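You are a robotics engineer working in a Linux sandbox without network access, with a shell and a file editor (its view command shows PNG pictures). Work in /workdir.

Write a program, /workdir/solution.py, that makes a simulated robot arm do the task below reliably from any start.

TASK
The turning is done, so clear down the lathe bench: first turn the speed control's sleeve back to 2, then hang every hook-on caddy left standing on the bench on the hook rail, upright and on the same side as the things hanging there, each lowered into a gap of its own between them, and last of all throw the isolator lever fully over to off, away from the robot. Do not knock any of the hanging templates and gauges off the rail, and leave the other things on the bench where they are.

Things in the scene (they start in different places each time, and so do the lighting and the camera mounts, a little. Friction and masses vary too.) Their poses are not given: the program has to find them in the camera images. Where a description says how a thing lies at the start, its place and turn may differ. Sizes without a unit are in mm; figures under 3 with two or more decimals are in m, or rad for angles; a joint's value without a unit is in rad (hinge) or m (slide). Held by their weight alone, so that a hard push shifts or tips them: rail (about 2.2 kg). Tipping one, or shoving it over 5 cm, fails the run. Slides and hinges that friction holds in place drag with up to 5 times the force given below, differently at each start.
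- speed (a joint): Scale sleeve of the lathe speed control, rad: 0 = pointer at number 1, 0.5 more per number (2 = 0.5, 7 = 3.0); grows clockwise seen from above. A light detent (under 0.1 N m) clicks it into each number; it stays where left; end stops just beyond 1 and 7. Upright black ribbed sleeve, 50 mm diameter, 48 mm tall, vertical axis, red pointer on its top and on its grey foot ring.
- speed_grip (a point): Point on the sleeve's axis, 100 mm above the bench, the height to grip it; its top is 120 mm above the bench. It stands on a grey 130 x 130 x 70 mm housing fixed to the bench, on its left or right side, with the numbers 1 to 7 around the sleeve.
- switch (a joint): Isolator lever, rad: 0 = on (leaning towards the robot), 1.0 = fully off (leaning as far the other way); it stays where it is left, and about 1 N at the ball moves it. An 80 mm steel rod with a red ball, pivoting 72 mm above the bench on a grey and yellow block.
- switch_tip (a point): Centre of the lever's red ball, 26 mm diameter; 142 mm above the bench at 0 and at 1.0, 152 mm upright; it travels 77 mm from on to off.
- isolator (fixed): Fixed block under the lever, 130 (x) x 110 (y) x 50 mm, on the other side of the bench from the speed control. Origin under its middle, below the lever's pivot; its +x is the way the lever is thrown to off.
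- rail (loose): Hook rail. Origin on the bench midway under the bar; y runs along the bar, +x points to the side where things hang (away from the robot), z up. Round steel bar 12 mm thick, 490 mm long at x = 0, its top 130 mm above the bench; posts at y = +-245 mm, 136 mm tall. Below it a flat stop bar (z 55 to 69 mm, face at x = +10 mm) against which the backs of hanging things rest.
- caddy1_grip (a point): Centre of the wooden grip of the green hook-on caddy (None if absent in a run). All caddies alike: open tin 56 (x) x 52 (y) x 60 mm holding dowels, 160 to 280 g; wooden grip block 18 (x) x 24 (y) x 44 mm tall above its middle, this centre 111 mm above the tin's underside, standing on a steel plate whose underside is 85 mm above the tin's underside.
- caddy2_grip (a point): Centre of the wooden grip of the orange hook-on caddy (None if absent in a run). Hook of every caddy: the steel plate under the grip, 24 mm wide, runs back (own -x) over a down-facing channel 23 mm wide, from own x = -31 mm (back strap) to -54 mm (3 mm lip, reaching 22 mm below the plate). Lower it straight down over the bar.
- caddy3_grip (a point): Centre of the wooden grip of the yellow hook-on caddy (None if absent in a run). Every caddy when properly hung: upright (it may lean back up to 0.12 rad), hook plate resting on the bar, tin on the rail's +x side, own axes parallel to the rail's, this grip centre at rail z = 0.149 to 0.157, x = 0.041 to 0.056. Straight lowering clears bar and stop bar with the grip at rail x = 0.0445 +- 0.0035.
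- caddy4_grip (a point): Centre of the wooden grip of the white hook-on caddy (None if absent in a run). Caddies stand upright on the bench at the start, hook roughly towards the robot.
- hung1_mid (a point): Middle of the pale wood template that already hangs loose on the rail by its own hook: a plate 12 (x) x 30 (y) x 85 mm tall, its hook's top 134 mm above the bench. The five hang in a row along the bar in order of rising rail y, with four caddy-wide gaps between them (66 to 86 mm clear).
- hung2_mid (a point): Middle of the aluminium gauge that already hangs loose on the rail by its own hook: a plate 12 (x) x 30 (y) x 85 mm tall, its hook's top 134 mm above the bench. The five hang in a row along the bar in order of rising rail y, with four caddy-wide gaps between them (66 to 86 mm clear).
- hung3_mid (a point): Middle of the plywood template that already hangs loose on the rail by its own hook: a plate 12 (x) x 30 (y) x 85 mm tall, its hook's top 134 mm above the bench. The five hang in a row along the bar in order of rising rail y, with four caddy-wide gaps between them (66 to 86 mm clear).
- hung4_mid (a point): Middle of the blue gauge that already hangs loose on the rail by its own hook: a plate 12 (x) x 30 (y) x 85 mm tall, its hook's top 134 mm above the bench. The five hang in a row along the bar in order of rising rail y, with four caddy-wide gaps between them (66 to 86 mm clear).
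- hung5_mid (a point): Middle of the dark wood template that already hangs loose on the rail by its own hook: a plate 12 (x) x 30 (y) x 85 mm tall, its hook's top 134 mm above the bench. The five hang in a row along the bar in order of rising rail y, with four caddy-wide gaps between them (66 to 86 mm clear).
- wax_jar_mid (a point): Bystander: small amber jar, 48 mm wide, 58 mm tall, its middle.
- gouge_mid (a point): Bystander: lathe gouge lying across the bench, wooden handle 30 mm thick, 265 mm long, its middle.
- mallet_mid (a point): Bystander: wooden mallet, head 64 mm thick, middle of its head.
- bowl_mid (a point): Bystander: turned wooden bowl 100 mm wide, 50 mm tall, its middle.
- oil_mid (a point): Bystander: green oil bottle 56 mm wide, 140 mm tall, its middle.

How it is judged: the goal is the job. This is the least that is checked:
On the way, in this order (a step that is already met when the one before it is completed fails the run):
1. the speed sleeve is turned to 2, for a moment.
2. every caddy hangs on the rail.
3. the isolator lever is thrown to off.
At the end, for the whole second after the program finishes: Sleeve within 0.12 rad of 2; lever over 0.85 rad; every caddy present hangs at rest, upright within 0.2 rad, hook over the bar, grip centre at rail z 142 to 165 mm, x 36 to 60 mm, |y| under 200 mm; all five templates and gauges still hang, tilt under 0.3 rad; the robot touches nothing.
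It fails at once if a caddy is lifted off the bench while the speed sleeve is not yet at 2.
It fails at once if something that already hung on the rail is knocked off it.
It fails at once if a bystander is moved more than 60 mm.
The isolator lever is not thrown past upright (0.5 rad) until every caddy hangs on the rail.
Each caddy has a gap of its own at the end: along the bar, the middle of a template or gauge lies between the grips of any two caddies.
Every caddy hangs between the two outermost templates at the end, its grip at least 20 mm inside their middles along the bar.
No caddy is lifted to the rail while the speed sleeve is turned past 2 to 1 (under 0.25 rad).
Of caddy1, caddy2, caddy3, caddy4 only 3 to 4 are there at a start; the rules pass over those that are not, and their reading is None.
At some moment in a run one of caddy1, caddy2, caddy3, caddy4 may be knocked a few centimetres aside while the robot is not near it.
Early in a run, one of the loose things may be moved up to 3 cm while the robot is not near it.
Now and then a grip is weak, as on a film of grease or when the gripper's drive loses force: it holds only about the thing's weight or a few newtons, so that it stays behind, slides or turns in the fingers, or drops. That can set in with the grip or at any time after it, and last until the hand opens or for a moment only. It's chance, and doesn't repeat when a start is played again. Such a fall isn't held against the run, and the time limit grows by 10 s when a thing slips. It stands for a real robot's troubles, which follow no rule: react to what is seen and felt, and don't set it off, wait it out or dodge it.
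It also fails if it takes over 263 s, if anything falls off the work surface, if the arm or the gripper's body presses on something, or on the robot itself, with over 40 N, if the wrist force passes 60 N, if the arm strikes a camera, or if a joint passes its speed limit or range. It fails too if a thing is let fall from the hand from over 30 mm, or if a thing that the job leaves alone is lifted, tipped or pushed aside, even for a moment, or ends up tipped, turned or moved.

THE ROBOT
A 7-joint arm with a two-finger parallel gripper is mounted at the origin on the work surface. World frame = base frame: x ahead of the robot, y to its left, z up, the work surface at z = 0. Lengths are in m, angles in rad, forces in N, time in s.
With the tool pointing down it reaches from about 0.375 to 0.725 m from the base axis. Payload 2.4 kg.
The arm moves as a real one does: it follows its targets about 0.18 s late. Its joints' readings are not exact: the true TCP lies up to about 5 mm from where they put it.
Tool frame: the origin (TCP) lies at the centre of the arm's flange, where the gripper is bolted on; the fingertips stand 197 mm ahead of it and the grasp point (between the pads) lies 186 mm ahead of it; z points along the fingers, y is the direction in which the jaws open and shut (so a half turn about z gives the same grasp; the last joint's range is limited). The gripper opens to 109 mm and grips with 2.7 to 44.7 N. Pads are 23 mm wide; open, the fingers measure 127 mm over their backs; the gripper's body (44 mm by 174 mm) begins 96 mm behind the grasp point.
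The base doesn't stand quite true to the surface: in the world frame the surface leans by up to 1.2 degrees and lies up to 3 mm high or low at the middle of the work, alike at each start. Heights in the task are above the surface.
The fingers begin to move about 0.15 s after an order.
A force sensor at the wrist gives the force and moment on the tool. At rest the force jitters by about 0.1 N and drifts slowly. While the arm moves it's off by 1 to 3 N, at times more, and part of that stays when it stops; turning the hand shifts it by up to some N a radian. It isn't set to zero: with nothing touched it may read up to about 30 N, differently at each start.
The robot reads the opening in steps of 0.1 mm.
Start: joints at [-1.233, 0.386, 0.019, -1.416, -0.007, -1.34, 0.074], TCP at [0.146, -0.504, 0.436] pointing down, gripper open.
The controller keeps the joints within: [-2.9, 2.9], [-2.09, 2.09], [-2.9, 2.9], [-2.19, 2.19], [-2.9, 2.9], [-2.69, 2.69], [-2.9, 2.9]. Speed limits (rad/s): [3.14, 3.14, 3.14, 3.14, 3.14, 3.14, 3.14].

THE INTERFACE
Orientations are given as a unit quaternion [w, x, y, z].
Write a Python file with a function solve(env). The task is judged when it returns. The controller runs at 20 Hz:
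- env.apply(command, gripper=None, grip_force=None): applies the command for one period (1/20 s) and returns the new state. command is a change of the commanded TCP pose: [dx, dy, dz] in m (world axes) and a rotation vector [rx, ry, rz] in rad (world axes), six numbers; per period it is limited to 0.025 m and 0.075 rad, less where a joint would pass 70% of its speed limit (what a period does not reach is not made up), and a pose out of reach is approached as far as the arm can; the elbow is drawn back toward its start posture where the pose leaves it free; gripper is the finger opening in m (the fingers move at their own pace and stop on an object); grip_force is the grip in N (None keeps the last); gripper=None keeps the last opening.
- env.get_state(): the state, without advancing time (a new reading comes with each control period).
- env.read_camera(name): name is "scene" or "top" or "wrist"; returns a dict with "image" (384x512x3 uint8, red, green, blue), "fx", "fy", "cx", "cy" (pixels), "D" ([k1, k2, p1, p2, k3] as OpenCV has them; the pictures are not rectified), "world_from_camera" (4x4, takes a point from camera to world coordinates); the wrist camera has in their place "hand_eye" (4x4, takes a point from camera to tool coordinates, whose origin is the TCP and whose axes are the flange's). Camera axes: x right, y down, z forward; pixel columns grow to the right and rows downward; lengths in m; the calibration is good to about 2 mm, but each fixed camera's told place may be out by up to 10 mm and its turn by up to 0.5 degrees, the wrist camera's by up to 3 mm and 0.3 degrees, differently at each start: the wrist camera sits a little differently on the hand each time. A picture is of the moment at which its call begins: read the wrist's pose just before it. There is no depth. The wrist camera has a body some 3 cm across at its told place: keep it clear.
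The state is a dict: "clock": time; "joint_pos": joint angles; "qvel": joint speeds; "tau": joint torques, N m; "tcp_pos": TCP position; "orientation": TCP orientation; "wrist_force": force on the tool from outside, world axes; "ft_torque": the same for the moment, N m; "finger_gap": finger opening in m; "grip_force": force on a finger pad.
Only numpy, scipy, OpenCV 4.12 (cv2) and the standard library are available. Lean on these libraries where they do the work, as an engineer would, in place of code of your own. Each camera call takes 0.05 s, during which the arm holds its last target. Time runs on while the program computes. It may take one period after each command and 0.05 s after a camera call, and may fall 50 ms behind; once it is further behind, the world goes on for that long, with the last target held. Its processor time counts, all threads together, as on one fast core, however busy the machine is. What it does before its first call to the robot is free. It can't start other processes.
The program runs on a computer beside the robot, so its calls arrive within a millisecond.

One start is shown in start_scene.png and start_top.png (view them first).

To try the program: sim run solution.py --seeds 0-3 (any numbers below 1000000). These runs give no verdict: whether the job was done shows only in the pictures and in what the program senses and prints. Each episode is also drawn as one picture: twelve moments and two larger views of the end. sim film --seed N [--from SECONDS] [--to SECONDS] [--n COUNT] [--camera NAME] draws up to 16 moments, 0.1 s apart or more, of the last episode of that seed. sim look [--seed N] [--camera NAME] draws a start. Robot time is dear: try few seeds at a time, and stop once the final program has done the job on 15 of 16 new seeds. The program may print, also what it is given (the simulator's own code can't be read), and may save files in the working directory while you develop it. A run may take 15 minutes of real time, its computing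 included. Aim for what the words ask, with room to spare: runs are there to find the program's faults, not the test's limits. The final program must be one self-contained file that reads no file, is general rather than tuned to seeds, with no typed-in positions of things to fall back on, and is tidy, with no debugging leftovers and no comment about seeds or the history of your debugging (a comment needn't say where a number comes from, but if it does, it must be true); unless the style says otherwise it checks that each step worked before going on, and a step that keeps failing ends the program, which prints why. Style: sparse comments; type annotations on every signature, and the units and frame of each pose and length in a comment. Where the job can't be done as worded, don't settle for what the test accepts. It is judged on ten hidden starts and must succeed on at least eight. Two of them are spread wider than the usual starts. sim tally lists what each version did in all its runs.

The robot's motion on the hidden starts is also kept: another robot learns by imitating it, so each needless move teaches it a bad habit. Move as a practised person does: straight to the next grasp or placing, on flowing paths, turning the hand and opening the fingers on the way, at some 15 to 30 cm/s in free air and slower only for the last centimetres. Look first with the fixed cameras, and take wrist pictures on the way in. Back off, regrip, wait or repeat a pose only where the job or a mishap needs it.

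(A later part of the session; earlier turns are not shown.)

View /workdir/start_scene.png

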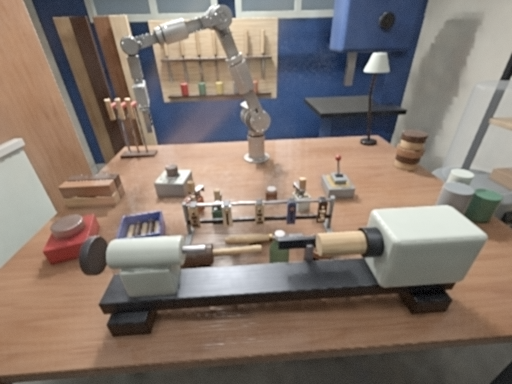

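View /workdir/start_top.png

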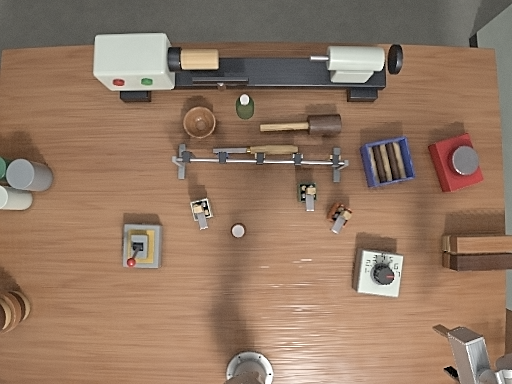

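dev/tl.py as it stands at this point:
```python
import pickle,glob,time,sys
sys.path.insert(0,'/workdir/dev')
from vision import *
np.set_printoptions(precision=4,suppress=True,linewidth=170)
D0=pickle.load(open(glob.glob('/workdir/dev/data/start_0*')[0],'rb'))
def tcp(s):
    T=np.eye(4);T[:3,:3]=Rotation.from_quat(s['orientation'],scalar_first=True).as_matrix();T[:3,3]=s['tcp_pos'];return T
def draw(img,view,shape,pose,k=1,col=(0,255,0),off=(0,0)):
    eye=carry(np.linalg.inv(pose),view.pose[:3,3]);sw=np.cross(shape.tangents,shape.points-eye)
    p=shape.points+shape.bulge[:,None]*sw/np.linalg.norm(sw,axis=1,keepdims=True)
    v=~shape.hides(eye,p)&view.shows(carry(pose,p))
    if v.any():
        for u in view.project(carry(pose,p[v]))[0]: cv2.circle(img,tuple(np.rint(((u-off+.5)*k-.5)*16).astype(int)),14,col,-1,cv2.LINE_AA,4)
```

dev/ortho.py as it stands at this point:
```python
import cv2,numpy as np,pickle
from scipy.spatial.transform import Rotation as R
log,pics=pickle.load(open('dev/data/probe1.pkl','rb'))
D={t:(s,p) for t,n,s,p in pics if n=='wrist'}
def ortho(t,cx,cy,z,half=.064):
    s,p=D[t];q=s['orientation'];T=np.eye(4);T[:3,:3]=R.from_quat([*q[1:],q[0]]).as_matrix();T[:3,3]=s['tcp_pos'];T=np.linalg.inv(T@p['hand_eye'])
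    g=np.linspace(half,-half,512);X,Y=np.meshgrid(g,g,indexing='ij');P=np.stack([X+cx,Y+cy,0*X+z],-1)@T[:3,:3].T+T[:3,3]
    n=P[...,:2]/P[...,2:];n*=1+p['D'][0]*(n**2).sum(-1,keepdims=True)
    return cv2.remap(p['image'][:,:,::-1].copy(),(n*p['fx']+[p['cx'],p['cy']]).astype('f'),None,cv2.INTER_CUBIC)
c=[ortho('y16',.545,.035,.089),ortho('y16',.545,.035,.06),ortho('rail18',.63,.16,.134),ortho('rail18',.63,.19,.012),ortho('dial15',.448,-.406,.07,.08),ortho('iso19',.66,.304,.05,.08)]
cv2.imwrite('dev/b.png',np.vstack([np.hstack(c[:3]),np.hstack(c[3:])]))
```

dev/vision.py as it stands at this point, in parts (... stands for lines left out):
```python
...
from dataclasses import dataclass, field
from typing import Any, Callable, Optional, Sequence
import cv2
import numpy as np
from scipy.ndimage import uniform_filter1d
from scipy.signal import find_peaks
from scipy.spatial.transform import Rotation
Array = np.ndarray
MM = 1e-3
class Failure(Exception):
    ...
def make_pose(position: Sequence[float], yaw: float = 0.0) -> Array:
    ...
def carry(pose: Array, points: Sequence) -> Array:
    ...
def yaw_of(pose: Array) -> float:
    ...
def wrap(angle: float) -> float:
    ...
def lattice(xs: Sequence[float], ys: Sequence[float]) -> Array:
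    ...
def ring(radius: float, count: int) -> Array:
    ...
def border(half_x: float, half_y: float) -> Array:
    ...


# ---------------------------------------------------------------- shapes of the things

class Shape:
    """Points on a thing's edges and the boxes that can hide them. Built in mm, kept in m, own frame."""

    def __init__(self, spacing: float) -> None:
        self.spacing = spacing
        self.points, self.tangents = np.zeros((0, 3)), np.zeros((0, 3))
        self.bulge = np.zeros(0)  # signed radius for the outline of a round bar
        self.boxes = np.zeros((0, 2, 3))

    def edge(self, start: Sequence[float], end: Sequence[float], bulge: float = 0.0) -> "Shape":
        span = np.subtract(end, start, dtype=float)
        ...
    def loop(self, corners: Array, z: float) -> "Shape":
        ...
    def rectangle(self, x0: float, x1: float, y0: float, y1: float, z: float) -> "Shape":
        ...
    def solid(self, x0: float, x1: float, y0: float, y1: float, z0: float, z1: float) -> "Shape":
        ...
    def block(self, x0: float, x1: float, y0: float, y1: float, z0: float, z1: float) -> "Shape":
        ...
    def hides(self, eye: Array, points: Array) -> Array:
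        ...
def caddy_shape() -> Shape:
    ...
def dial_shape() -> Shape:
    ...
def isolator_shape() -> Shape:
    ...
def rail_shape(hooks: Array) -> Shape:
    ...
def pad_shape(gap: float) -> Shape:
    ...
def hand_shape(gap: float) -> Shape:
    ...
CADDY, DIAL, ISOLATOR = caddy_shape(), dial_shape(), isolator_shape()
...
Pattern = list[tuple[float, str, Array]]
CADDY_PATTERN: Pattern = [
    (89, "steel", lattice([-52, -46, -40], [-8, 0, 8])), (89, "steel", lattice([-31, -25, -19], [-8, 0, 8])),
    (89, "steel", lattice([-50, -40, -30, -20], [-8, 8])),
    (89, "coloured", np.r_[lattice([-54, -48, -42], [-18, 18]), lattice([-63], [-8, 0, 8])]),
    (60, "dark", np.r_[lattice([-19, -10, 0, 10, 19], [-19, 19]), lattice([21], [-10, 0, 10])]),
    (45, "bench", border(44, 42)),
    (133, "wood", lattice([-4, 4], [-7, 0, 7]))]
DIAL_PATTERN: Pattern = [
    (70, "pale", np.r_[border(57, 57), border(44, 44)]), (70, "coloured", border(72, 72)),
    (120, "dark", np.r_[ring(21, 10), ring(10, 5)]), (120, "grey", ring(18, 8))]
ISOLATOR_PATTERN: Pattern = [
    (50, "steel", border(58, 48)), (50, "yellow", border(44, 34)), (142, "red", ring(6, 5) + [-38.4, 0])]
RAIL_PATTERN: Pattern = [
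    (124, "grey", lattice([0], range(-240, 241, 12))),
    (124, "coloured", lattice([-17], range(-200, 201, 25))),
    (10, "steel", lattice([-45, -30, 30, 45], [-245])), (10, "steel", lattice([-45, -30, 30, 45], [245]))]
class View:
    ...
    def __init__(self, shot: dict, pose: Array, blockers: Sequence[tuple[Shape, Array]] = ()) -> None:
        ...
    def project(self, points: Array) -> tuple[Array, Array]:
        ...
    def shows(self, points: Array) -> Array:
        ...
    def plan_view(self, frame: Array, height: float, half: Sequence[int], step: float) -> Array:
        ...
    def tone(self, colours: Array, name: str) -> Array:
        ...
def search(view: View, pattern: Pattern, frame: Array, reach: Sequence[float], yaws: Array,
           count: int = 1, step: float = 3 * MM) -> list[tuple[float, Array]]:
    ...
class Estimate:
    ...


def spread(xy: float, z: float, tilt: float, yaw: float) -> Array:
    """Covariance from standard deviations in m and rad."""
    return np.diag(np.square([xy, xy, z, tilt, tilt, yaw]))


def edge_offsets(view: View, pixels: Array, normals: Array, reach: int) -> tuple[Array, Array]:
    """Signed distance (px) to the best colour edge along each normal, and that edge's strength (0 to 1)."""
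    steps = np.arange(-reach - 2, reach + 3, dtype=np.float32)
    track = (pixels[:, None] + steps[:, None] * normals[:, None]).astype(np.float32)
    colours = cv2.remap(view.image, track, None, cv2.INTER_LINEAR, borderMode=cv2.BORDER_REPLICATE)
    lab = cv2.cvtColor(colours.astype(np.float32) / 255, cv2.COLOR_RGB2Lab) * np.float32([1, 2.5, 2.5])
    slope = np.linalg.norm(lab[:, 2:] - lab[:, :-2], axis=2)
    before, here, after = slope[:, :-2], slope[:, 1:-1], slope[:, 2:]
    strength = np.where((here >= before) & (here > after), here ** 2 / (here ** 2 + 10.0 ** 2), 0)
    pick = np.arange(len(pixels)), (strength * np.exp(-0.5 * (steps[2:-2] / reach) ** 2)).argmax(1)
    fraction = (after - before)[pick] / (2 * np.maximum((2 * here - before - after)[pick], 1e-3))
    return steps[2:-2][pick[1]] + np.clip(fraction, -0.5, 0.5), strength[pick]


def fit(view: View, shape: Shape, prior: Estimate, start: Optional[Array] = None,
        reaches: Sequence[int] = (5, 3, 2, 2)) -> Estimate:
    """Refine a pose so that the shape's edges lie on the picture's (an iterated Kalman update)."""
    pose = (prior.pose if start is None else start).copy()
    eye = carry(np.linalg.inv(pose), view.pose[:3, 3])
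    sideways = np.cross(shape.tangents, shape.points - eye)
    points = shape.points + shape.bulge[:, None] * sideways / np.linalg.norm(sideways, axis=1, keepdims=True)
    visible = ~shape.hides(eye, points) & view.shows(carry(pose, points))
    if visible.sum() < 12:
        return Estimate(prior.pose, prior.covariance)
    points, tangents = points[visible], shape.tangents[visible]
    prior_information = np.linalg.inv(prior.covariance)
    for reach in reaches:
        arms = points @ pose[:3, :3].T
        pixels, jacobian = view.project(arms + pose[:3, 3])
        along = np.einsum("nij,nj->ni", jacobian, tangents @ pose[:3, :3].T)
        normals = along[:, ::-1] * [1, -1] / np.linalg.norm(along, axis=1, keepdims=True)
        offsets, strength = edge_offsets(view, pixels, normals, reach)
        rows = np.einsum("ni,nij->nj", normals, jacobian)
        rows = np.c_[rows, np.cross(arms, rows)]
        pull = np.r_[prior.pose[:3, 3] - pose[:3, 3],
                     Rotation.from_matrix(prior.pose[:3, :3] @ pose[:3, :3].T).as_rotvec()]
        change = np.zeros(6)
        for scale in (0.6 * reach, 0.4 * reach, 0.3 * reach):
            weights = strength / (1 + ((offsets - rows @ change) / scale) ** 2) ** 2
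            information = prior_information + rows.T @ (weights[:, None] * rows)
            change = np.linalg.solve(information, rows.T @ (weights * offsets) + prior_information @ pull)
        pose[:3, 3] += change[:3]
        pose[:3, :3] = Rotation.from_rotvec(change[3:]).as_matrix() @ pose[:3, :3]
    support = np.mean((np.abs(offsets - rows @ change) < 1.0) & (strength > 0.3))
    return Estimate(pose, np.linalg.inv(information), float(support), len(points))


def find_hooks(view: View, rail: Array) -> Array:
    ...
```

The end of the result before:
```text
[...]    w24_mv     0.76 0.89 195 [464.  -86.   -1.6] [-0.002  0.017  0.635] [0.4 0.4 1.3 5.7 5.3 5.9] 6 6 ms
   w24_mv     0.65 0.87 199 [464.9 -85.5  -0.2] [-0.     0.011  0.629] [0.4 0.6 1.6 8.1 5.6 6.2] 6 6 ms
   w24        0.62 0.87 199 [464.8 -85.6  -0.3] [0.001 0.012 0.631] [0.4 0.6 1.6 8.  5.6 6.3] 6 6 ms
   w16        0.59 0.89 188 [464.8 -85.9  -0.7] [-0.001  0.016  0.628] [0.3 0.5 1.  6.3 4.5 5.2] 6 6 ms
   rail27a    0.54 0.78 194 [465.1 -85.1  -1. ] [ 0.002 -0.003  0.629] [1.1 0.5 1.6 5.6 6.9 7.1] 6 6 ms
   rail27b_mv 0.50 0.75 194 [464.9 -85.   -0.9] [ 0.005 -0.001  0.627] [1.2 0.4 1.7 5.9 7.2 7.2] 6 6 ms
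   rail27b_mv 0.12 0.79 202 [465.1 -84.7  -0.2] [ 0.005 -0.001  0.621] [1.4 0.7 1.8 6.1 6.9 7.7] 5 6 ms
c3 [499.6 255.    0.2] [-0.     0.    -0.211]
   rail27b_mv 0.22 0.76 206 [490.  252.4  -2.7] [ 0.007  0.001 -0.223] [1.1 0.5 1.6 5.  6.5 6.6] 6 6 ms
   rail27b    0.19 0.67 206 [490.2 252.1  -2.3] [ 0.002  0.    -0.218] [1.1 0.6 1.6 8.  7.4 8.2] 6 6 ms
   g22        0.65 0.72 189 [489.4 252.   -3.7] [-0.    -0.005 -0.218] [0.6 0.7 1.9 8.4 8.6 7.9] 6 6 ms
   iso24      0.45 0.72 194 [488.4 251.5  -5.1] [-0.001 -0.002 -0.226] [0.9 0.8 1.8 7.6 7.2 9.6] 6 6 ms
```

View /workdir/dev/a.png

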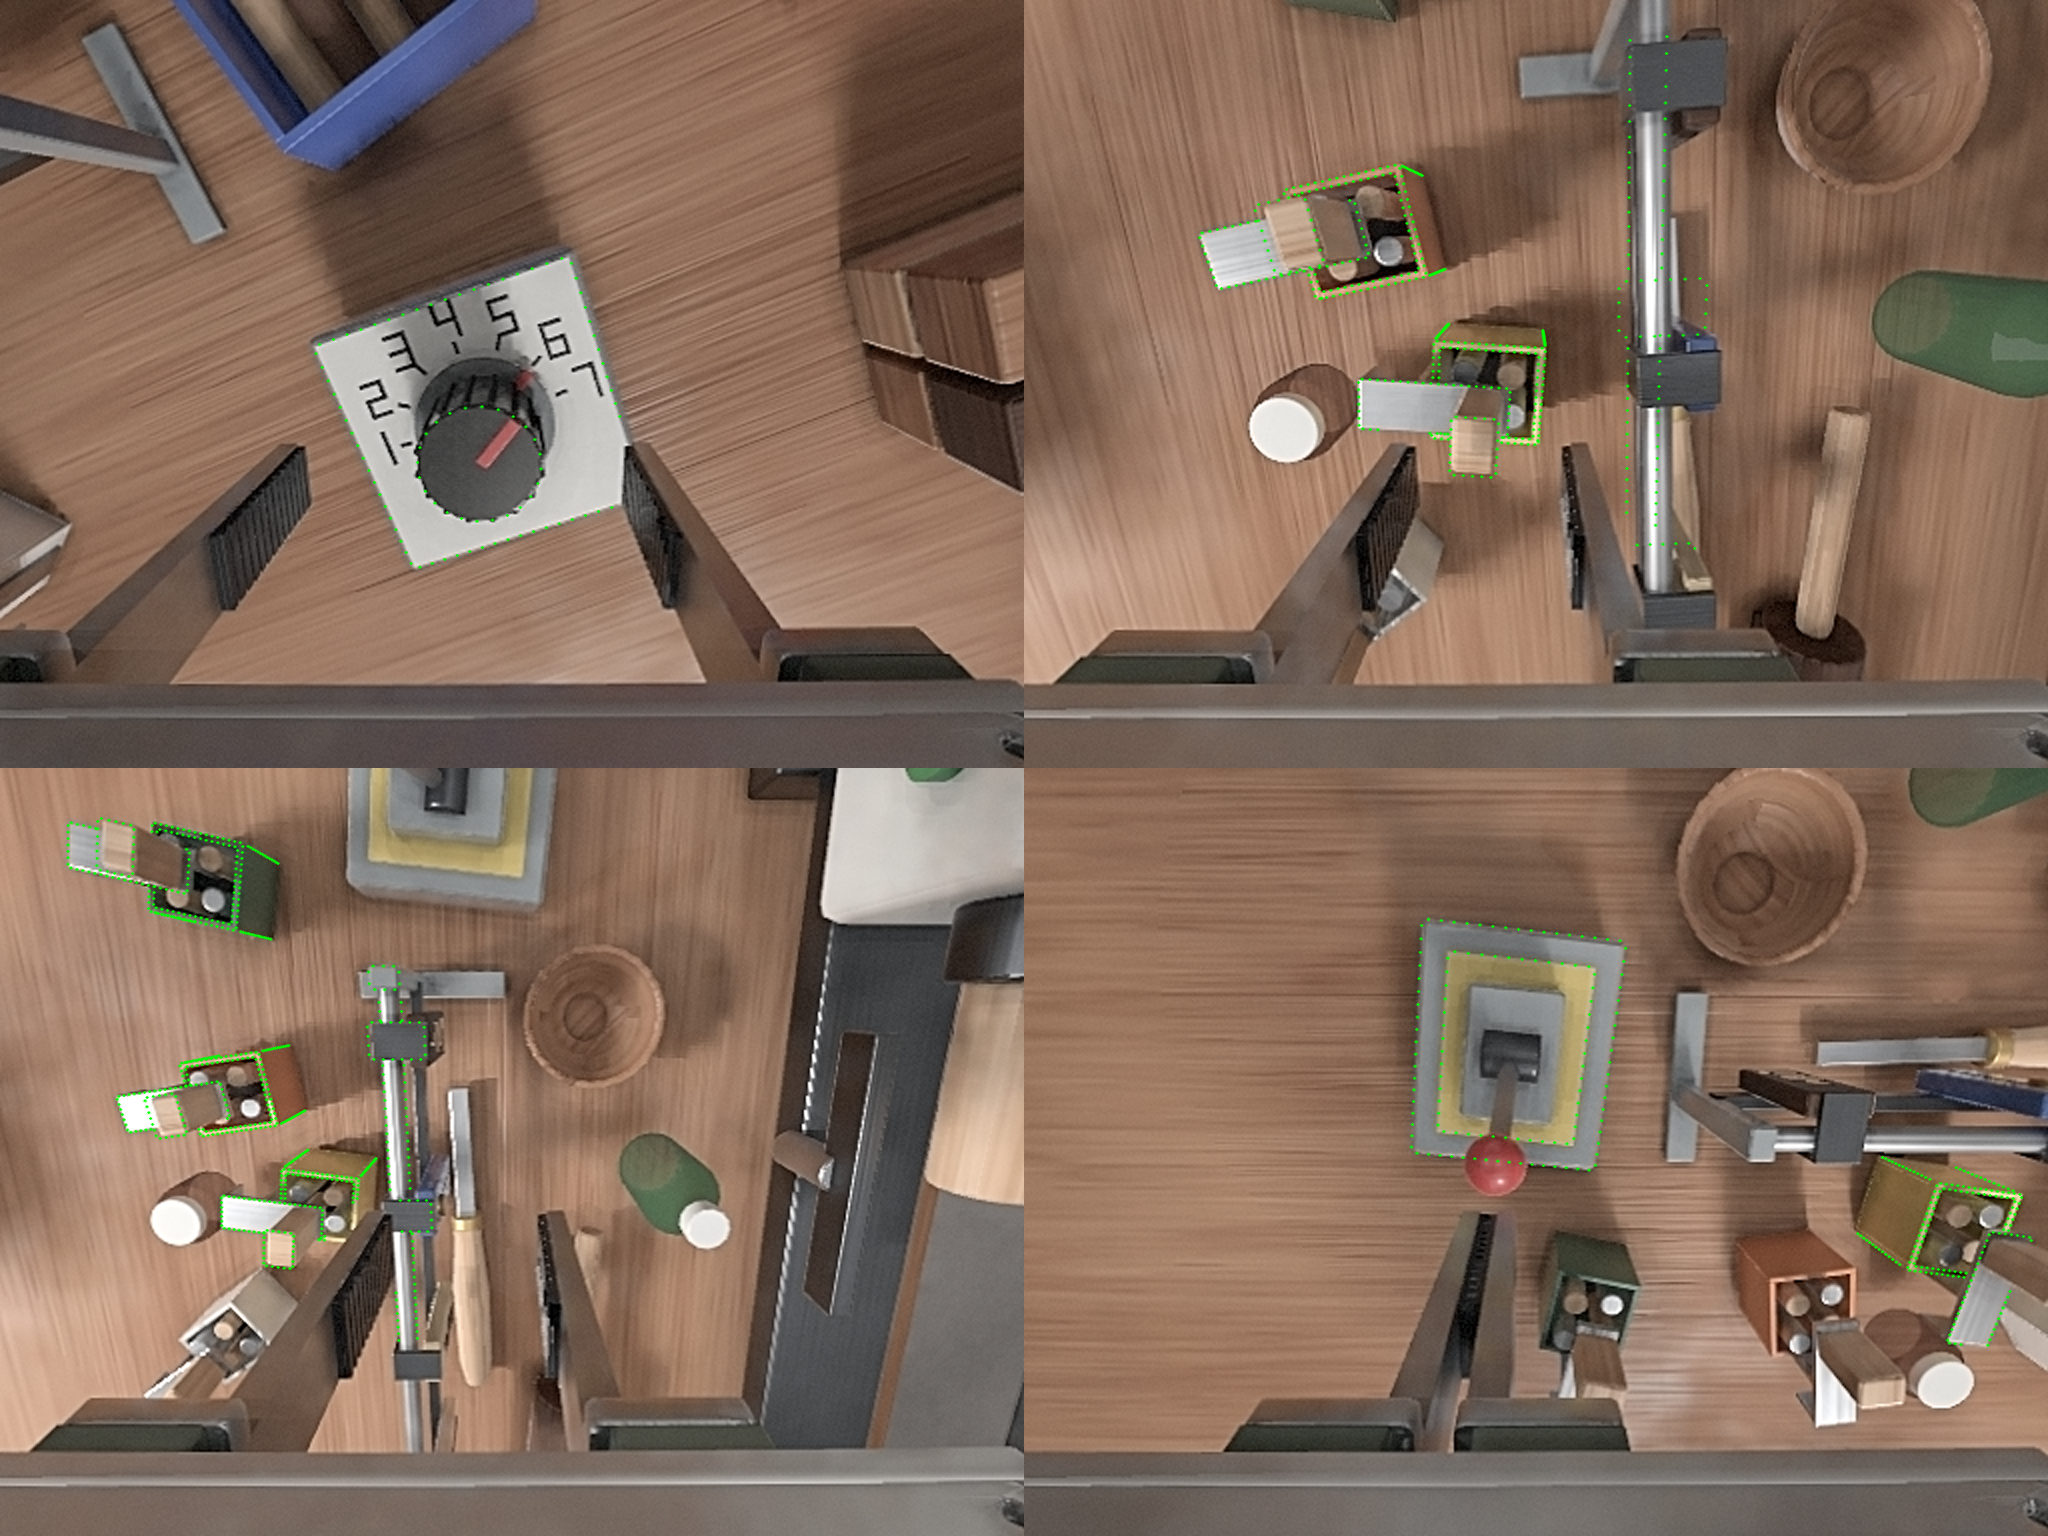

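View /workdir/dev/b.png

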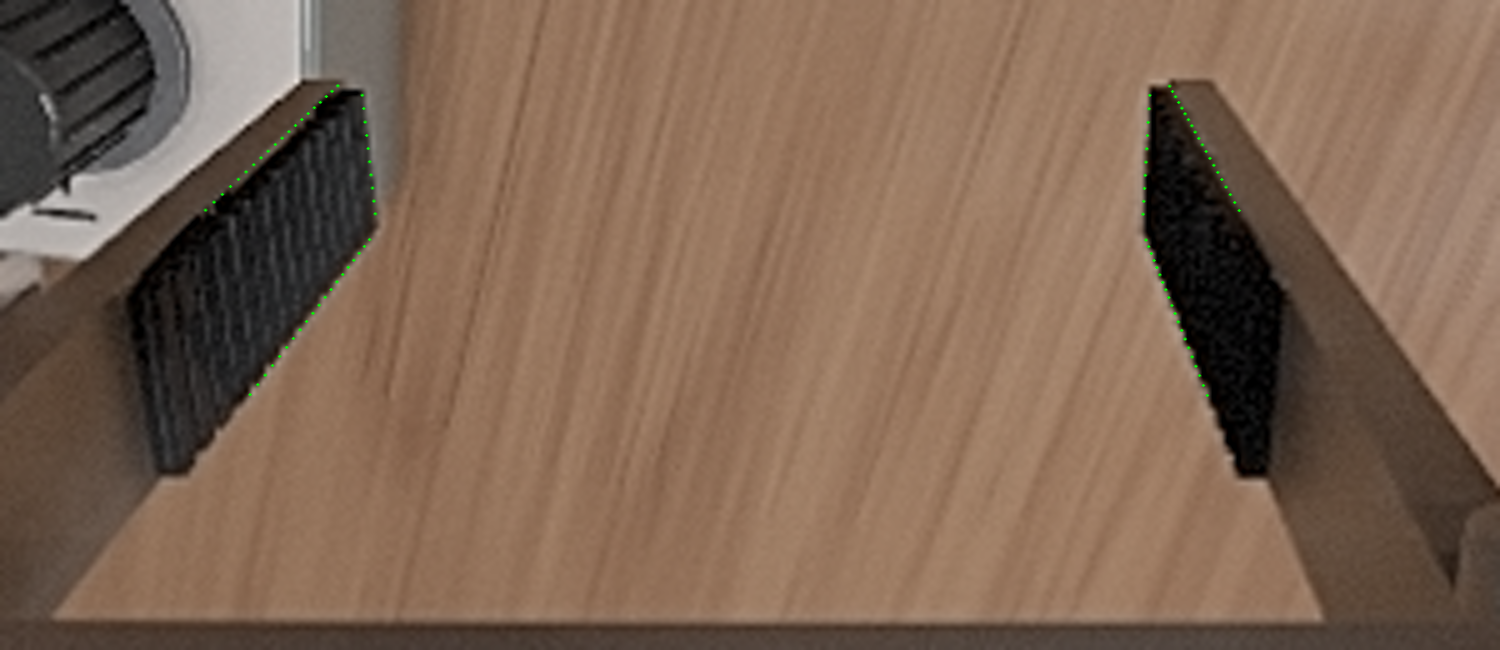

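```bash
cd /workdir/dev; cat > t6.py <<'E'
from tl import *
from scipy.optimize import least_squares
log,pics=pickle.load(open('data/probe1.pkl','rb'))
t=np.array([s['clock'] for _,_,s in log]);C=np.array([p for p,_,_ in log]);M=np.array([s['tcp_pos'] for _,_,s in log]);k=np.rint(t/.05).astype(int)
G=np.array([carry(tcp(s),[0,0,.186]) for _,_,s in log])+[0,0,.186]
full=np.array([C[max(0,np.searchsorted(k,i,'right')-1)] for i in range(k[-1]+1)])
for n in (6,8,12):
    A=np.stack([full[np.maximum(k-j,0)] for j in range(n)],-1)
    w=np.linalg.lstsq((A[...,1:]-A[...,:1]).reshape(-1,n-1),(M-A[...,0]).ravel(),rcond=None)[0];w=np.r_[1-w.sum(),w]
    print(np.round(w,3),(M-A@w).std(0)*1e3,(G-A@w).std(0)*1e3)
r=(G-A@w)*1e3
for i in range(0,len(r),4): print(t[i].round(2),r[i].round(1),np.round(np.linalg.norm(full[k[i]]-full[k[i]-2])*10,2),end=' | ' if i%12<8 else '\n')
Q=np.array([s['joint_pos'] for _,_,s in log])
def fk(p,q,sg):
    T=np.eye(4);L=[p[0],0,p[1],0,p[2],0,p[3]]
    for i,a in enumerate('zyzyzyz'):
        X=np.eye(4);X[:3,:3]=Rotation.from_euler(a,q[i]*sg[i]).as_matrix();X[:3,3]=X[:3,:3]@[0,0,[p[0],p[1],0,p[2],0,p[3],0][i]];T=T@X
    return T[:3,3]
for sg in ([1,1,1,-1,1,-1,1],[1,1,1,-1,1,1,1]):
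    o=least_squares(lambda p:np.concatenate([fk(p,q,sg)-m for q,m in zip(Q[::10],M[::10])]),[.3,.4,.4,.1]);print(sg,o.x,o.fun.std())
E
python3 t6.py
cat > t7.py <<'E'
from tl import *
log,pics=pickle.load(open('data/probe1.pkl','rb'))
W=[(t,s,p) for t,n,s,p in pics if n=='wrist']
t,s,p=W[2];e=fit(View(p,p['hand_eye']),pad_shape(s['finger_gap']),Estimate(np.eye(4),spread(.003,.003,1e-4,1e-4)),reaches=(6,4,3,2,2));print(e.pose[:3,3],e.support)
HE=np.linalg.inv(e.pose)@p['hand_eye']
def run(S,p0,tags=None):
    for t,s,p in W:
        T=tcp(s);w=View(p,T@HE,[(hand_shape(s['finger_gap']),T)])
        if w.shows(carry(p0,S.points)).sum()<min(len(S.points)*.7,100):continue
        e=fit(w,S,Estimate(p0,spread(.01,.008,.004,.05)),reaches=(4,3,2,2));print('   %-10s %.2f %3d'%(t,e.support,e.seen),np.round(e.pose[:3,3]*1e3,1),round(yaw_of(e.pose),3))
P=make_pose([.439,-.408,.002],-.061)
for h in (63,65): print(h);run(Shape(7).rectangle(-h,h,-h,h,70).solid(-22,22,-22,22,70,119),P)
print('top');run(Shape(3).loop(ring(24.5,24),120),P)
print('iso');run(ISOLATOR,make_pose([.6505,.299,-.008],-.1))
print('iso yellow');run(Shape(5).rectangle(-50,50,-40,40,50.5),make_pose([.6505,.299,-.008],-.1))
print('caddy');run(CADDY,make_pose([.4648,-.0856,0],.63))
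top=pics[0][3];v=View(top,top['world_from_camera']);h=find_hooks(v,make_pose([.6298,-.0543,0],-.003));print(h)
P=make_pose([.622,-.057,-.004],-.003)
print('rail');run(rail_shape(h),P)
print('bar');run(Shape(4).edge([0,-235,124],[0,235,124],6).edge([0,-235,124],[0,235,124],-6),P)
c=[]
for t,s,p in W:
    if t in('y22','y16','rail27a','rail27b','rail18','iso19','w24'):
        T=tcp(s);w=View(p,T@HE);w.image=p['image'];im=w.plan_view(P,.134,(100,780),.001/3)[:,:,::-1].copy()
        for y in h: cv2.rectangle(im,(int(780+y*3000-30),100-33),(int(780+y*3000+30),160),(0,255,0),1)
        c.append(im)
cv2.imwrite('a.png',np.vstack(c))
E
python3 t7.py
```

View /workdir/dev/a.png

```text
[-0.011  0.113  0.18   0.238  0.156  0.325] [0.938  1.3577 1.2428] [1.1314 1.5107 1.2431]
[-0.046  0.139  0.195  0.283  0.233  0.117 -0.004  0.083] [0.9159 1.3883 1.1408] [1.1274 1.5481 1.1413]
[-0.043  0.134  0.186  0.284  0.244  0.142  0.035 -0.027 -0.015  0.099 -0.058  0.019] [0.9115 1.3862 1.1207] [1.1265 1.5453 1.1212]
0.15 [0.5 0.4 0. ] 0.0 | 0.35 [-0.6  0.2  0.3] 0.07 | 0.55 [-0.8  0.3  2.4] 0.22
0.8 [ 1.5 -0.9  1.6] 0.34 | 1.0 [-1.5 -1.9  1.4] 0.39 | 1.25 [ 1.9 -0.9  1.1] 0.16
1.45 [ 1.3 -1.3  1.2] 0.2 | 1.65 [3.3 1.9 1.2] 0.05 | 1.9 [ 0.1 -0.8  1.4] 0.0
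2.1 [-1.4 -2.4  1.3] 0.0 | 2.35 [-3.9 -2.8  1.2] 0.02 | 2.55 [ 3.2 -0.7  0.8] 0.2
2.75 [2.7 0.9 1.4] 0.12 | 2.95 [-0.  -1.2  2.8] 0.0 | 3.15 [-0.1 -1.1  1.9] 0.0
3.4 [-0.4 -0.8  1.3] 0.0 | 3.6 [-0.6 -0.6  0.9] 0.02 | 3.8 [ 0.  -1.   0.1] 0.05
4.0 [ 0.5 -1.4 -0.1] 0.08 | 4.25 [ 0.4 -0.8  0.4] 0.12 | 4.45 [-0.1 -1.2  0.6] 0.15
4.65 [ 0.7 -0.8  0.6] 0.18 | 4.85 [ 0.  -1.8  0.7] 0.19 | 5.1 [ 0.3 -1.   0.6] 0.19
5.3 [ 0.3 -2.   0.9] 0.19 | 5.5 [-0.6 -2.7  0.9] 0.17 | 5.7 [-0.5 -2.5  1. ] 0.14
5.95 [ 0.2 -1.   0.9] 0.11 | 6.15 [-0.3 -1.2  1.1] 0.07 | 6.35 [-0.1 -1.1  1. ] 0.04
6.55 [0.2 0.5 1.1] 0.01 | 6.8 [-0.9  0.5  0.2] 0.0 | 7.0 [-0.8 -1.2  1.3] 0.0
7.2 [-0.4 -1.   2.2] 0.0 | 7.45 [ 1.1 -0.1  1.4] 0.14 | 7.65 [2.3 0.4 0.4] 0.23
7.85 [1.4 0.6 2.9] 0.03 | 8.05 [0.9 0.1 2.6] 0.0 | 8.25 [0.4 0.4 1.6] 0.0
8.5 [0.  1.9 0.8] 0.13 | 8.7 [ 0.6 -0.5  1.7] 0.33 | 8.9 [ 0.8 -1.6  0.9] 0.26
9.1 [ 1.   3.1 -0.4] 0.02 | 9.3 [0.5 3.  0.2] 0.0 | 9.5 [-0.5  0.2  0.9] 0.0
9.75 [ 1.  -2.   1.3] 0.1 | 9.95 [ 1.5 -0.6  0.5] 0.17 | 10.15 [ 0.8 -0.3  2.2] 0.02
10.35 [ 0.7 -0.2  2.1] 0.0 | 10.55 [ 0.6 -0.1  1.6] 0.0 | 10.8 [ 0.1 -0.2  0.9] 0.06
11.0 [0.5 2.8 1.3] 0.23 | 11.2 [1.4 1.9 1.6] 0.38 | 11.4 [2.3 2.8 1.3] 0.41
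11.6 [3.8 2.8 0.9] 0.3 | 11.8 [ 2.1 -0.2  0.4] 0.11 | 12.0 [ 0.9 -0.7 -0.2] 0.0
12.2 [ 0.6 -0.1  0.8] 0.0 | 12.45 [-0.1  0.4  1.2] 0.0 | 12.65 [ 0.3 -0.7  1.3] 0.14
12.9 [ 1.5  1.6 -0.9] 0.2 | 13.1 [ 2.1 -0.4 -0.2] 0.48 | 13.35 [ 3.1  3.5 -0.1] 0.19
13.55 [ 2.3  3.  -0.1] 0.2 | 13.8 [0.9 2.2 0.4] 0.0 | 14.0 [ 0.5 -0.4  1. ] 0.0
14.2 [ 0.8 -2.6  1.1] 0.0 | 14.45 [ 0.8 -1.7  0.4] 0.16 | 14.65 [ 1.2 -0.3 -0.2] 0.26
14.85 [ 0.8 -0.1  5.7] 0.03 | 15.05 [ 0.6 -0.3  4.7] 0.0 | 15.25 [ 0.6 -0.1  2.5] 0.0
15.5 [ 0.2 -0.1  0.8] 0.11 | 15.7 [-0.4  0.8 -1.3] 0.33 | 15.9 [ 0.3  1.9 -0.4] 0.4
16.1 [0.4 4.4 0.2] 0.26 | 16.3 [-0.1  3.6  0.2] 0.05 | 16.5 [0.3 1.5 0.4] 0.0
16.7 [ 0.6 -0.3  0.8] 0.0 | 16.95 [ 1.5 -2.8  1.1] 0.11 | 17.15 [2.3 0.8 4. ] 0.34
17.35 [0.5 2.6 3.3] 0.11 | 17.55 [-0.5 -0.9  1.9] 0.0 | 17.75 [ 0.1 -0.4  2.1] 0.0
18.0 [-0.2 -0.6  1.5] 0.0 | 18.2 [ 0.6 -0.4  1.4] 0.02 | 18.4 [ 2.1 -0.9  2.4] 0.03
18.6 [ 2.1 -0.9  2.4] 0.04 | 18.8 [ 2.  -1.   2.4] 0.05 | 19.0 [ 1.9 -1.1  2.4] 0.05
19.2 [ 1.8 -1.1  2.5] 0.04 | 19.4 [ 1.6 -1.1  2.5] 0.02 | 19.6 [ 1.6 -1.2  2.6] 0.0
19.8 [ 0.6 -0.6  1.4] 0.0 | 20.0 [-0.1 -0.6 -0.9] 0.0 | [1, 1, 1, -1, 1, -1, 1] [0.648  0.5064 0.3436 0.6031] 0.017779889533800206
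[1, 1, 1, -1, 1, 1, 1] [0.0052 0.5251 0.3267 0.0244] 0.017608377242180426
[-0.0009 -0.0003 -0.0026] 1.0
63
   dial22_mv  0.99  69 [ 438.3 -409.6    1.3] -0.063
   dial22_mv  1.00  72 [ 438.1 -405.7   -7.8] -0.064
   dial22     0.97  72 [ 438.  -405.8   -8. ] -0.063
   dial15     0.75  64 [ 438.3 -408.2   -2.4] -0.07
   w24_mv     0.98  65 [ 437.  -406.7   -7.5] -0.064
65
   dial22_mv  0.99  72 [ 440.5 -405.7   -8.5] -0.062
   dial22_mv  1.00  76 [ 435.9 -404.1  -18. ] -0.063
   dial22     1.00  75 [ 435.7 -404.2  -18. ] -0.064
   dial15     0.72  67 [ 435.3 -407.1   -9.3] -0.064
   w24_mv     0.68  68 [ 434.6 -407.6  -11.1] -0.064
top
   dial22_mv  0.58  48 [ 439.3 -410.     2.6] -0.06
   dial22_mv  0.62  48 [ 440.7 -407.2   -2.1] -0.063
   dial22     0.60  48 [ 440.2 -406.8   -3.5] -0.063
   dial15     0.83  48 [ 438.1 -406.    -6.8] -0.06
   w24_mv     0.79  38 [ 437.8 -406.9   -6.4] -0.061
iso
   g22        0.89 120 [651.6 298.2 -14.3] -0.101
   iso24      0.79 120 [651.  299.3 -11.3] -0.098
   iso19      0.93 120 [651.5 299.7 -12.6] -0.103
iso yellow
   g22        1.00  72 [650.6 298.7  -7.5] -0.1
   iso24      0.93  72 [650.7 299.3  -7. ] -0.102
   iso19      0.97  72 [651.5 299.8  -7.8] -0.103
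caddy
   dial22_mv  0.80  75 [467.1 -84.4  -0.4] 0.646
   dial22     0.80  76 [467.1 -84.8  -0.2] 0.646
   w24_mv     0.93 164 [466.  -84.1  -2.4] 0.635
   w24_mv     0.86 192 [464.8 -84.5  -5. ] 0.634
   w24_mv     0.85 201 [465.1 -84.4  -3.1] 0.63
   w24        0.87 201 [465.  -84.5  -3.5] 0.632
   w16        0.87 190 [465.2 -84.7  -4.1] 0.631
   rail27a    0.76 196 [465.6 -84.3  -3.2] 0.632
   rail27b_mv 0.74 194 [465.6 -84.4  -3.1] 0.63
   rail27b_mv 0.65 203 [463.6 -85.4  -2. ] 0.627
[-0.216 -0.105  0.004  0.109  0.212]
rail
   w24_mv     0.63 129 [625.3 -56.   -6.9] -0.002
   w24_mv     0.59 143 [626.1 -56.6  -7.6] 0.002
   w24        0.60 144 [626.  -56.7  -7.6] 0.002
   y22        0.65 130 [622.9 -56.7  -7.1] -0.003
   y16        0.62 103 [622.9 -57.   -6.8] -0.006
   rail27a    0.63 134 [622.8 -56.   -7.5] -0.005
   rail27b_mv 0.76 135 [622.5 -55.8  -7. ] -0.004
   rail27b_mv 0.82 125 [621.4 -56.4  -7.3] -0.002
   rail27b_mv 0.73 112 [619.8 -56.2 -10.2] -0.007
   rail27b    0.70 113 [620.2 -55.9  -9.8] -0.005
bar
   w24_mv     0.50 136 [624.  -57.   -3.8] -0.002
   w24_mv     0.54 151 [623.4 -57.   -3.1] 0.001
   w24        0.54 151 [623.4 -57.   -3.1] 0.001
   y22        0.43 122 [622.5 -57.   -5.8] -0.005
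   y16        0.52 104 [622.7 -57.   -6. ] -0.007
   rail27a    0.70 121 [620.8 -57.  -15.3] -0.004
   rail27b_mv 0.78 125 [619.9 -57.  -17. ] -0.003
   rail27b_mv 0.78 121 [620.  -57.  -12.3] -0.003
   rail27b    0.66 101 [620.  -57.  -11.5] -0.003
```

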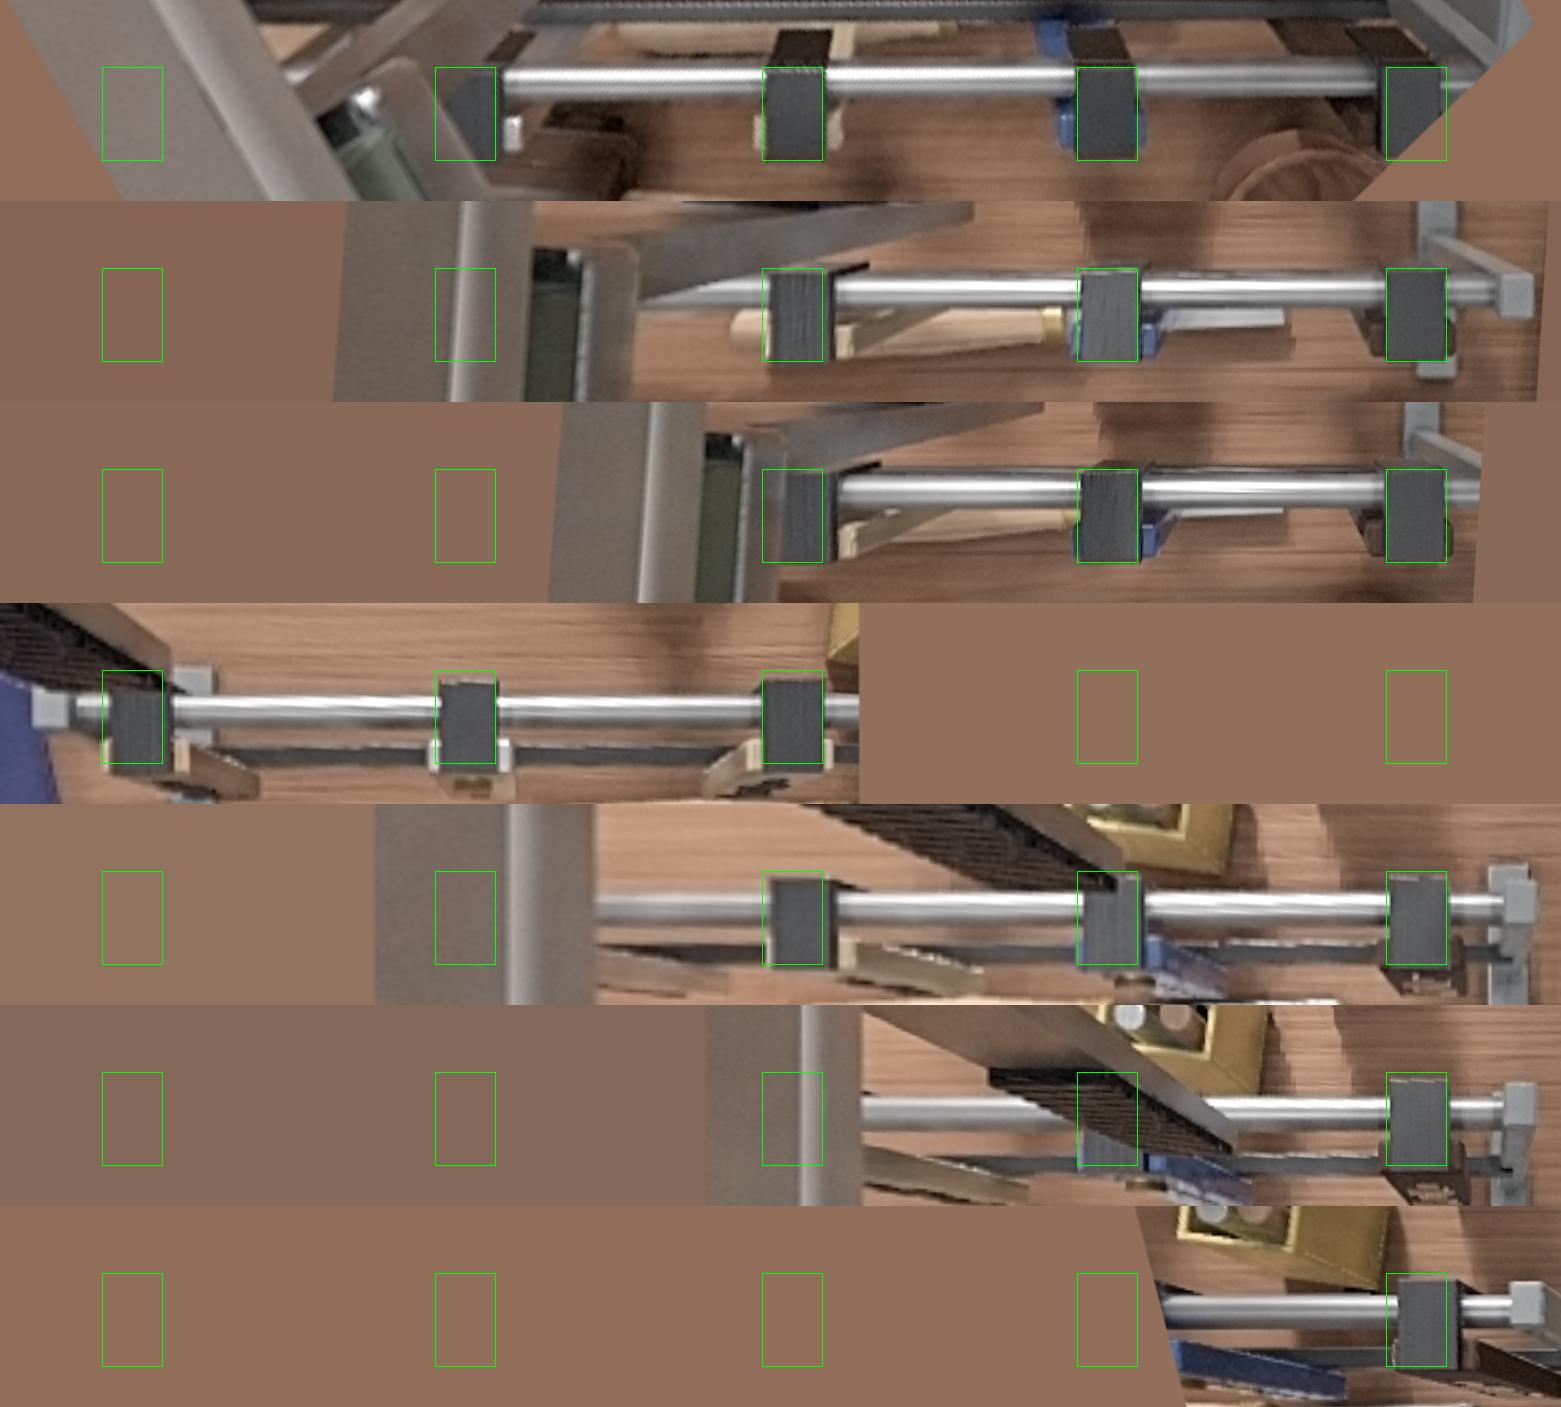

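```bash
cd /workdir/dev; cat > t6.py <<'E'
from tl import *
import itertools
log,pics=pickle.load(open('data/probe1.pkl','rb'))
Q=np.array([s['joint_pos'] for _,_,s in log])[::4];T=np.array([tcp(s) for _,_,s in log])[::4]
best=[]
for sg in itertools.product([1,-1],repeat=3):
    S=[1,1,sg[0],-1,sg[1],-1,sg[2]];R=Rotation.identity(len(Q));Rs=[]
    for i,a in enumerate('zyzyzyz'): R=R*Rotation.from_euler(a,Q[:,i]*S[i]);Rs.append(R.as_matrix())
    d=R.inv()*Rotation.from_matrix(T[:,:3,:3]);err=(d*d[0].inv()).magnitude().max()
    A=np.concatenate([np.tile(np.eye(3),(len(Q),1,1))[:,:,2:]]+[Rs[i] for i in (1,2,3,4,5)],2).reshape(-1,16)
    x=np.linalg.lstsq(A,T[:,:3,3].ravel(),rcond=1e-6)[0];print(sg,round(err,4),np.std(A@x-T[:,:3,3].ravel()).round(5),x.round(3))
E
python3 t6.py
python3 - <<'E'
s=open('vision.py').read()
s=s.replace('''    def __init__(self, spacing: float) -> None:
        self.spacing = spacing
''','''    def __init__(self, spacing: float, contrast: float = 10.0) -> None:
        self.spacing = spacing
        self.contrast = contrast  # colour step (Lab units) that counts as half an edge
''')
s=s.replace("normals: Array, reach: int) -> tuple[Array, Array]:","normals: Array, reach: int, contrast: float) -> tuple[Array, Array]:").replace("+ 10.0 ** 2","+ contrast ** 2").replace("normals, reach)\n","normals, reach, shape.contrast)\n")
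open('vision.py','w').write(s)
E
cat > bundle.py <<'E'
from tl import *
import vision
def bundle(views,build,x0,pose,sig,names,iters=8,free=True):
    """views share one pose plus a small own offset; x0 are dims in mm"""
    x=np.array(x0,float);n=len(x);off=np.zeros((len(views),3));pose=pose.copy()
    def pts(x,v,P):
        S=build(x);eye=carry(np.linalg.inv(P),v.pose[:3,3]);sw=np.cross(S.tangents,S.points-eye)
        return S,S.points+S.bulge[:,None]*sw/np.linalg.norm(sw,axis=1,keepdims=True),eye
    for it in range(iters):
        N=6+n+3*len(views);H=np.zeros((N,N));b=np.zeros(N);sup=[]
        for k,v in enumerate(views):
            P=pose.copy();P[:3,3]+=off[k];S,p,eye=pts(x,v,P);vis=~S.hides(eye,p)&v.shows(carry(P,p))
            if vis.sum()<10: continue
            arms=p[vis]@P[:3,:3].T;px,J=v.project(arms+P[:3,3]);al=np.einsum('nij,nj->ni',J,S.tangents[vis]@P[:3,:3].T);nr=al[:,::-1]*[1,-1]/np.linalg.norm(al,axis=1,keepdims=True)
            o,st=edge_offsets(v,px,nr,3 if it<3 else 2,S.contrast);r=np.einsum('ni,nij->nj',nr,J);A=np.zeros((len(o),N));A[:,:3]=r;A[:,3:6]=np.cross(arms,r);A[:,6+n+3*k:9+n+3*k]=r
            for j in range(n):
                y=x.copy();y[j]+=1e-6;A[:,6+j]=(((pts(y,v,P)[1]-p)[vis]@P[:3,:3].T)*r).sum(1)/1e-6
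            w=st/(1+(o/1.0)**2)**2;H+=A.T@(w[:,None]*A);b+=A.T@(w*o);sup.append(np.mean((abs(o)<1)&(st>.3)))
        pr=np.r_[[1/.02**2]*3,[1/.01**2]*3,1/np.square(sig),[1/.0007**2]*3*len(views)];cur=np.r_[np.zeros(6),x-x0,off.ravel()]
        d=np.linalg.solve(H+np.diag(pr),b-pr*cur);pose[:3,3]+=d[:3];pose[:3,:3]=Rotation.from_rotvec(d[3:6]).as_matrix()@pose[:3,:3];x+=d[6:6+n];off+=d[6+n:].reshape(-1,3)
    print(pose[:3,3]*1e3,Rotation.from_matrix(pose[:3,:3]).as_euler('xyz'),'support',np.round(sup,2));print({k:round(float(a),2) for k,a in zip(names.split(),x)});print('off rms',off.std(0)*1e3)
    return pose
def railb(x):
    S=Shape(5)
    for s in(-1,1):
        S.edge([0,-235,124],[0,235,124],x[0]*s);S.block(-x[1],x[1],245*s-x[2],245*s+x[2],0,136);S.block(x[6],x[7],245*s-x[8],245*s+x[8],0,x[9])
    for y in x[10:]:S.block(x[3],x[4],y-x[5],y+x[5],116,134)
    return S
def cadb(x):
    S=Shape(3.5).block(-x[0],x[0],-x[1],x[1],0,60).rectangle(-x[2],x[2],-x[3],x[3],60).block(x[4],x[5],-x[6],x[6],85,x[7]).block(-x[8],x[8],-x[9],x[9],89,133).solid(-31,-28,-12,12,20,85)
    return S
if __name__=='__main__':
    log,pics=pickle.load(open('data/probe1.pkl','rb'))
    W=[(t,s,p) for t,n,s,p in pics if n=='wrist']
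    t,s,p=W[2];e=fit(View(p,p['hand_eye']),pad_shape(s['finger_gap']),Estimate(np.eye(4),spread(.003,.003,1e-4,1e-4)),reaches=(6,4,3,2,2));HE=np.linalg.inv(e.pose)@p['hand_eye']
    V=[View(p,tcp(s)@HE,[(hand_shape(s['finger_gap']),tcp(s))]) for t,s,p in W]
    bundle(V,railb,[6,7.1,6.1,-10.1,21,9.1,-55.1,55.1,8.1,12,-215,-104,5,110,212],make_pose([.622,-.057,-.007],-.003),[2]*15,'r px py hx0 hx1 hw f0 f1 fw fz h1 h2 h3 h4 h5')
    for P in (make_pose([.4648,-.0846,-.003],.63),make_pose([.547,.030,-.006],-.138),make_pose([.493,.114,-.006],.135)):
        bundle(V,cadb,[28.1,26.1,25.1,23.1,-57,12,12,89,9,12],P,[.05,.05]+[2]*8,'tx ty ix iy p0 p1 pw pz gx gy')
    bundle(V,lambda x:Shape(5,30).rectangle(-x[0],x[0],-x[0],x[0],71).loop(ring(x[1],24),120).solid(-22,22,-22,22,70,119),[63.1,25],make_pose([.438,-.406,-.007],-.063),[2,2],'h r')
    bundle(V,lambda x:Shape(5).rectangle(-x[0],x[0],-x[1],x[1],51).rectangle(-x[2],x[2],-x[3],x[3],x[4]),[50.1,40.1,35.1,24.1,64],make_pose([.651,.299,-.008],-.102),[2]*5,'yx yy bx by bz')
E
python3 bundle.py
```

```text
(1, 1, 1) 0.0 0.0 [ 0.226  0.     0.064  0.234  0.    -0.032  0.234 -0.    -0.032  0.178 -0.    -0.018  0.178 -0.    -0.018  0.141]
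(1, 1, -1) 3.122 0.0 [ 0.226  0.     0.064  0.234  0.    -0.032  0.234 -0.    -0.032  0.178 -0.    -0.018  0.178 -0.    -0.018  0.141]
(1, -1, 1) 0.3029 0.00022 [ 0.115 -0.002  0.064  0.234  0.002 -0.069  0.234  0.058 -0.069  0.178 -0.058  0.02   0.178 -0.     0.02   0.031]
(1, -1, -1) 3.0889 0.00022 [ 0.115 -0.002  0.064  0.234  0.002 -0.069  0.234  0.058 -0.069  0.178 -0.058  0.02   0.178 -0.     0.02   0.031]
(-1, 1, 1) 0.8722 0.00663 [ 1.032  0.85  -0.026  0.238 -0.856  0.028  0.238  1.418  0.028  0.17  -1.42  -0.032  0.17  -0.02  -0.032  0.964]
(-1, 1, -1) 3.1371 0.00663 [ 1.032  0.85  -0.026  0.238 -0.856  0.028  0.238  1.418  0.028  0.17  -1.42  -0.032  0.17  -0.02  -0.032  0.964]
(-1, -1, 1) 0.9093 0.00698 [ 1.66   0.876 -0.04   0.249 -0.851  0.006  0.249  0.488  0.006  0.187 -0.499 -0.003  0.187  0.056 -0.003  1.593]
(-1, -1, -1) 3.1256 0.00698 [ 1.66   0.876 -0.04   0.249 -0.851  0.006  0.249  0.488  0.006  0.187 -0.499 -0.003  0.187  0.056 -0.003  1.593]
[622.4018 -55.49    -6.5592] [-0.0061 -0.0044 -0.0008] support [0.55 0.69 0.64 0.76 0.76 0.73 0.54 0.6  0.59 0.58 0.73 0.64 0.84 0.89 0.94 0.8  0.76 0.82 0.68 0.86 0.86]
{'r': 5.51, 'px': 7.37, 'py': 5.75, 'hx0': -9.34, 'hx1': 22.18, 'hw': 10.18, 'f0': -54.06, 'f1': 59.36, 'fw': 9.75, 'fz': 8.54, 'h1': -216.39, 'h2': -105.98, 'h3': 2.98, 'h4': 107.56, 'h5': 210.97}
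off rms [0.3629 0.7448 0.3407]
[464.8275 -84.0948  -3.0711] [0.004  0.006  0.6321] support [0.74 0.86 0.92 0.93 0.86 0.86 0.87 0.9  0.9  0.88 0.82 0.78 0.7 ]
{'tx': 28.14, 'ty': 26.14, 'ix': 24.59, 'iy': 22.58, 'p0': -57.01, 'p1': 12.28, 'pw': 11.92, 'pz': 88.72, 'gx': 7.91, 'gy': 11.43}
off rms [0.2541 0.1458 0.0934]
[547.4897  30.1506  -4.9882] [-0.0083  0.0046 -0.1372] support [0.88 0.79 0.81 0.84 0.95 0.97 0.9  0.91 0.93 0.9  0.6 ]
{'tx': 28.12, 'ty': 26.11, 'ix': 24.34, 'iy': 22.58, 'p0': -57.12, 'p1': 12.82, 'pw': 11.95, 'pz': 88.95, 'gx': 7.78, 'gy': 11.18}
off rms [0.1754 0.2438 0.1268]
[492.5151 114.2671  -5.8269] [-0.0003  0.0115  0.1346] support [0.74 0.74 0.85 0.92 0.89 0.85 0.8  0.84 0.84 0.8  0.86]
{'tx': 28.1, 'ty': 26.11, 'ix': 24.67, 'iy': 22.68, 'p0': -57.43, 'p1': 12.41, 'pw': 12.02, 'pz': 88.73, 'gx': 7.24, 'gy': 11.66}
off rms [0.2689 0.2461 0.142 ]
[ 437.7001 -406.4342   -4.5664] [-0.007   0.0089 -0.0616] support [0.51 0.6  0.87 0.86 0.83 0.82 0.43 0.65 0.47]
{'h': 62.13, 'r': 24.17}
off rms [0.2918 0.286  0.1631]
[651.0261 298.7159  -8.8062] [-0.0117  0.0059 -0.1027] support [0.9  0.86 0.79 0.93 0.92 0.98]
{'yx': 50.14, 'yy': 40.11, 'bx': 35.13, 'by': 25.07, 'bz': 69.34}
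off rms [0.1703 0.2    0.0374]
```

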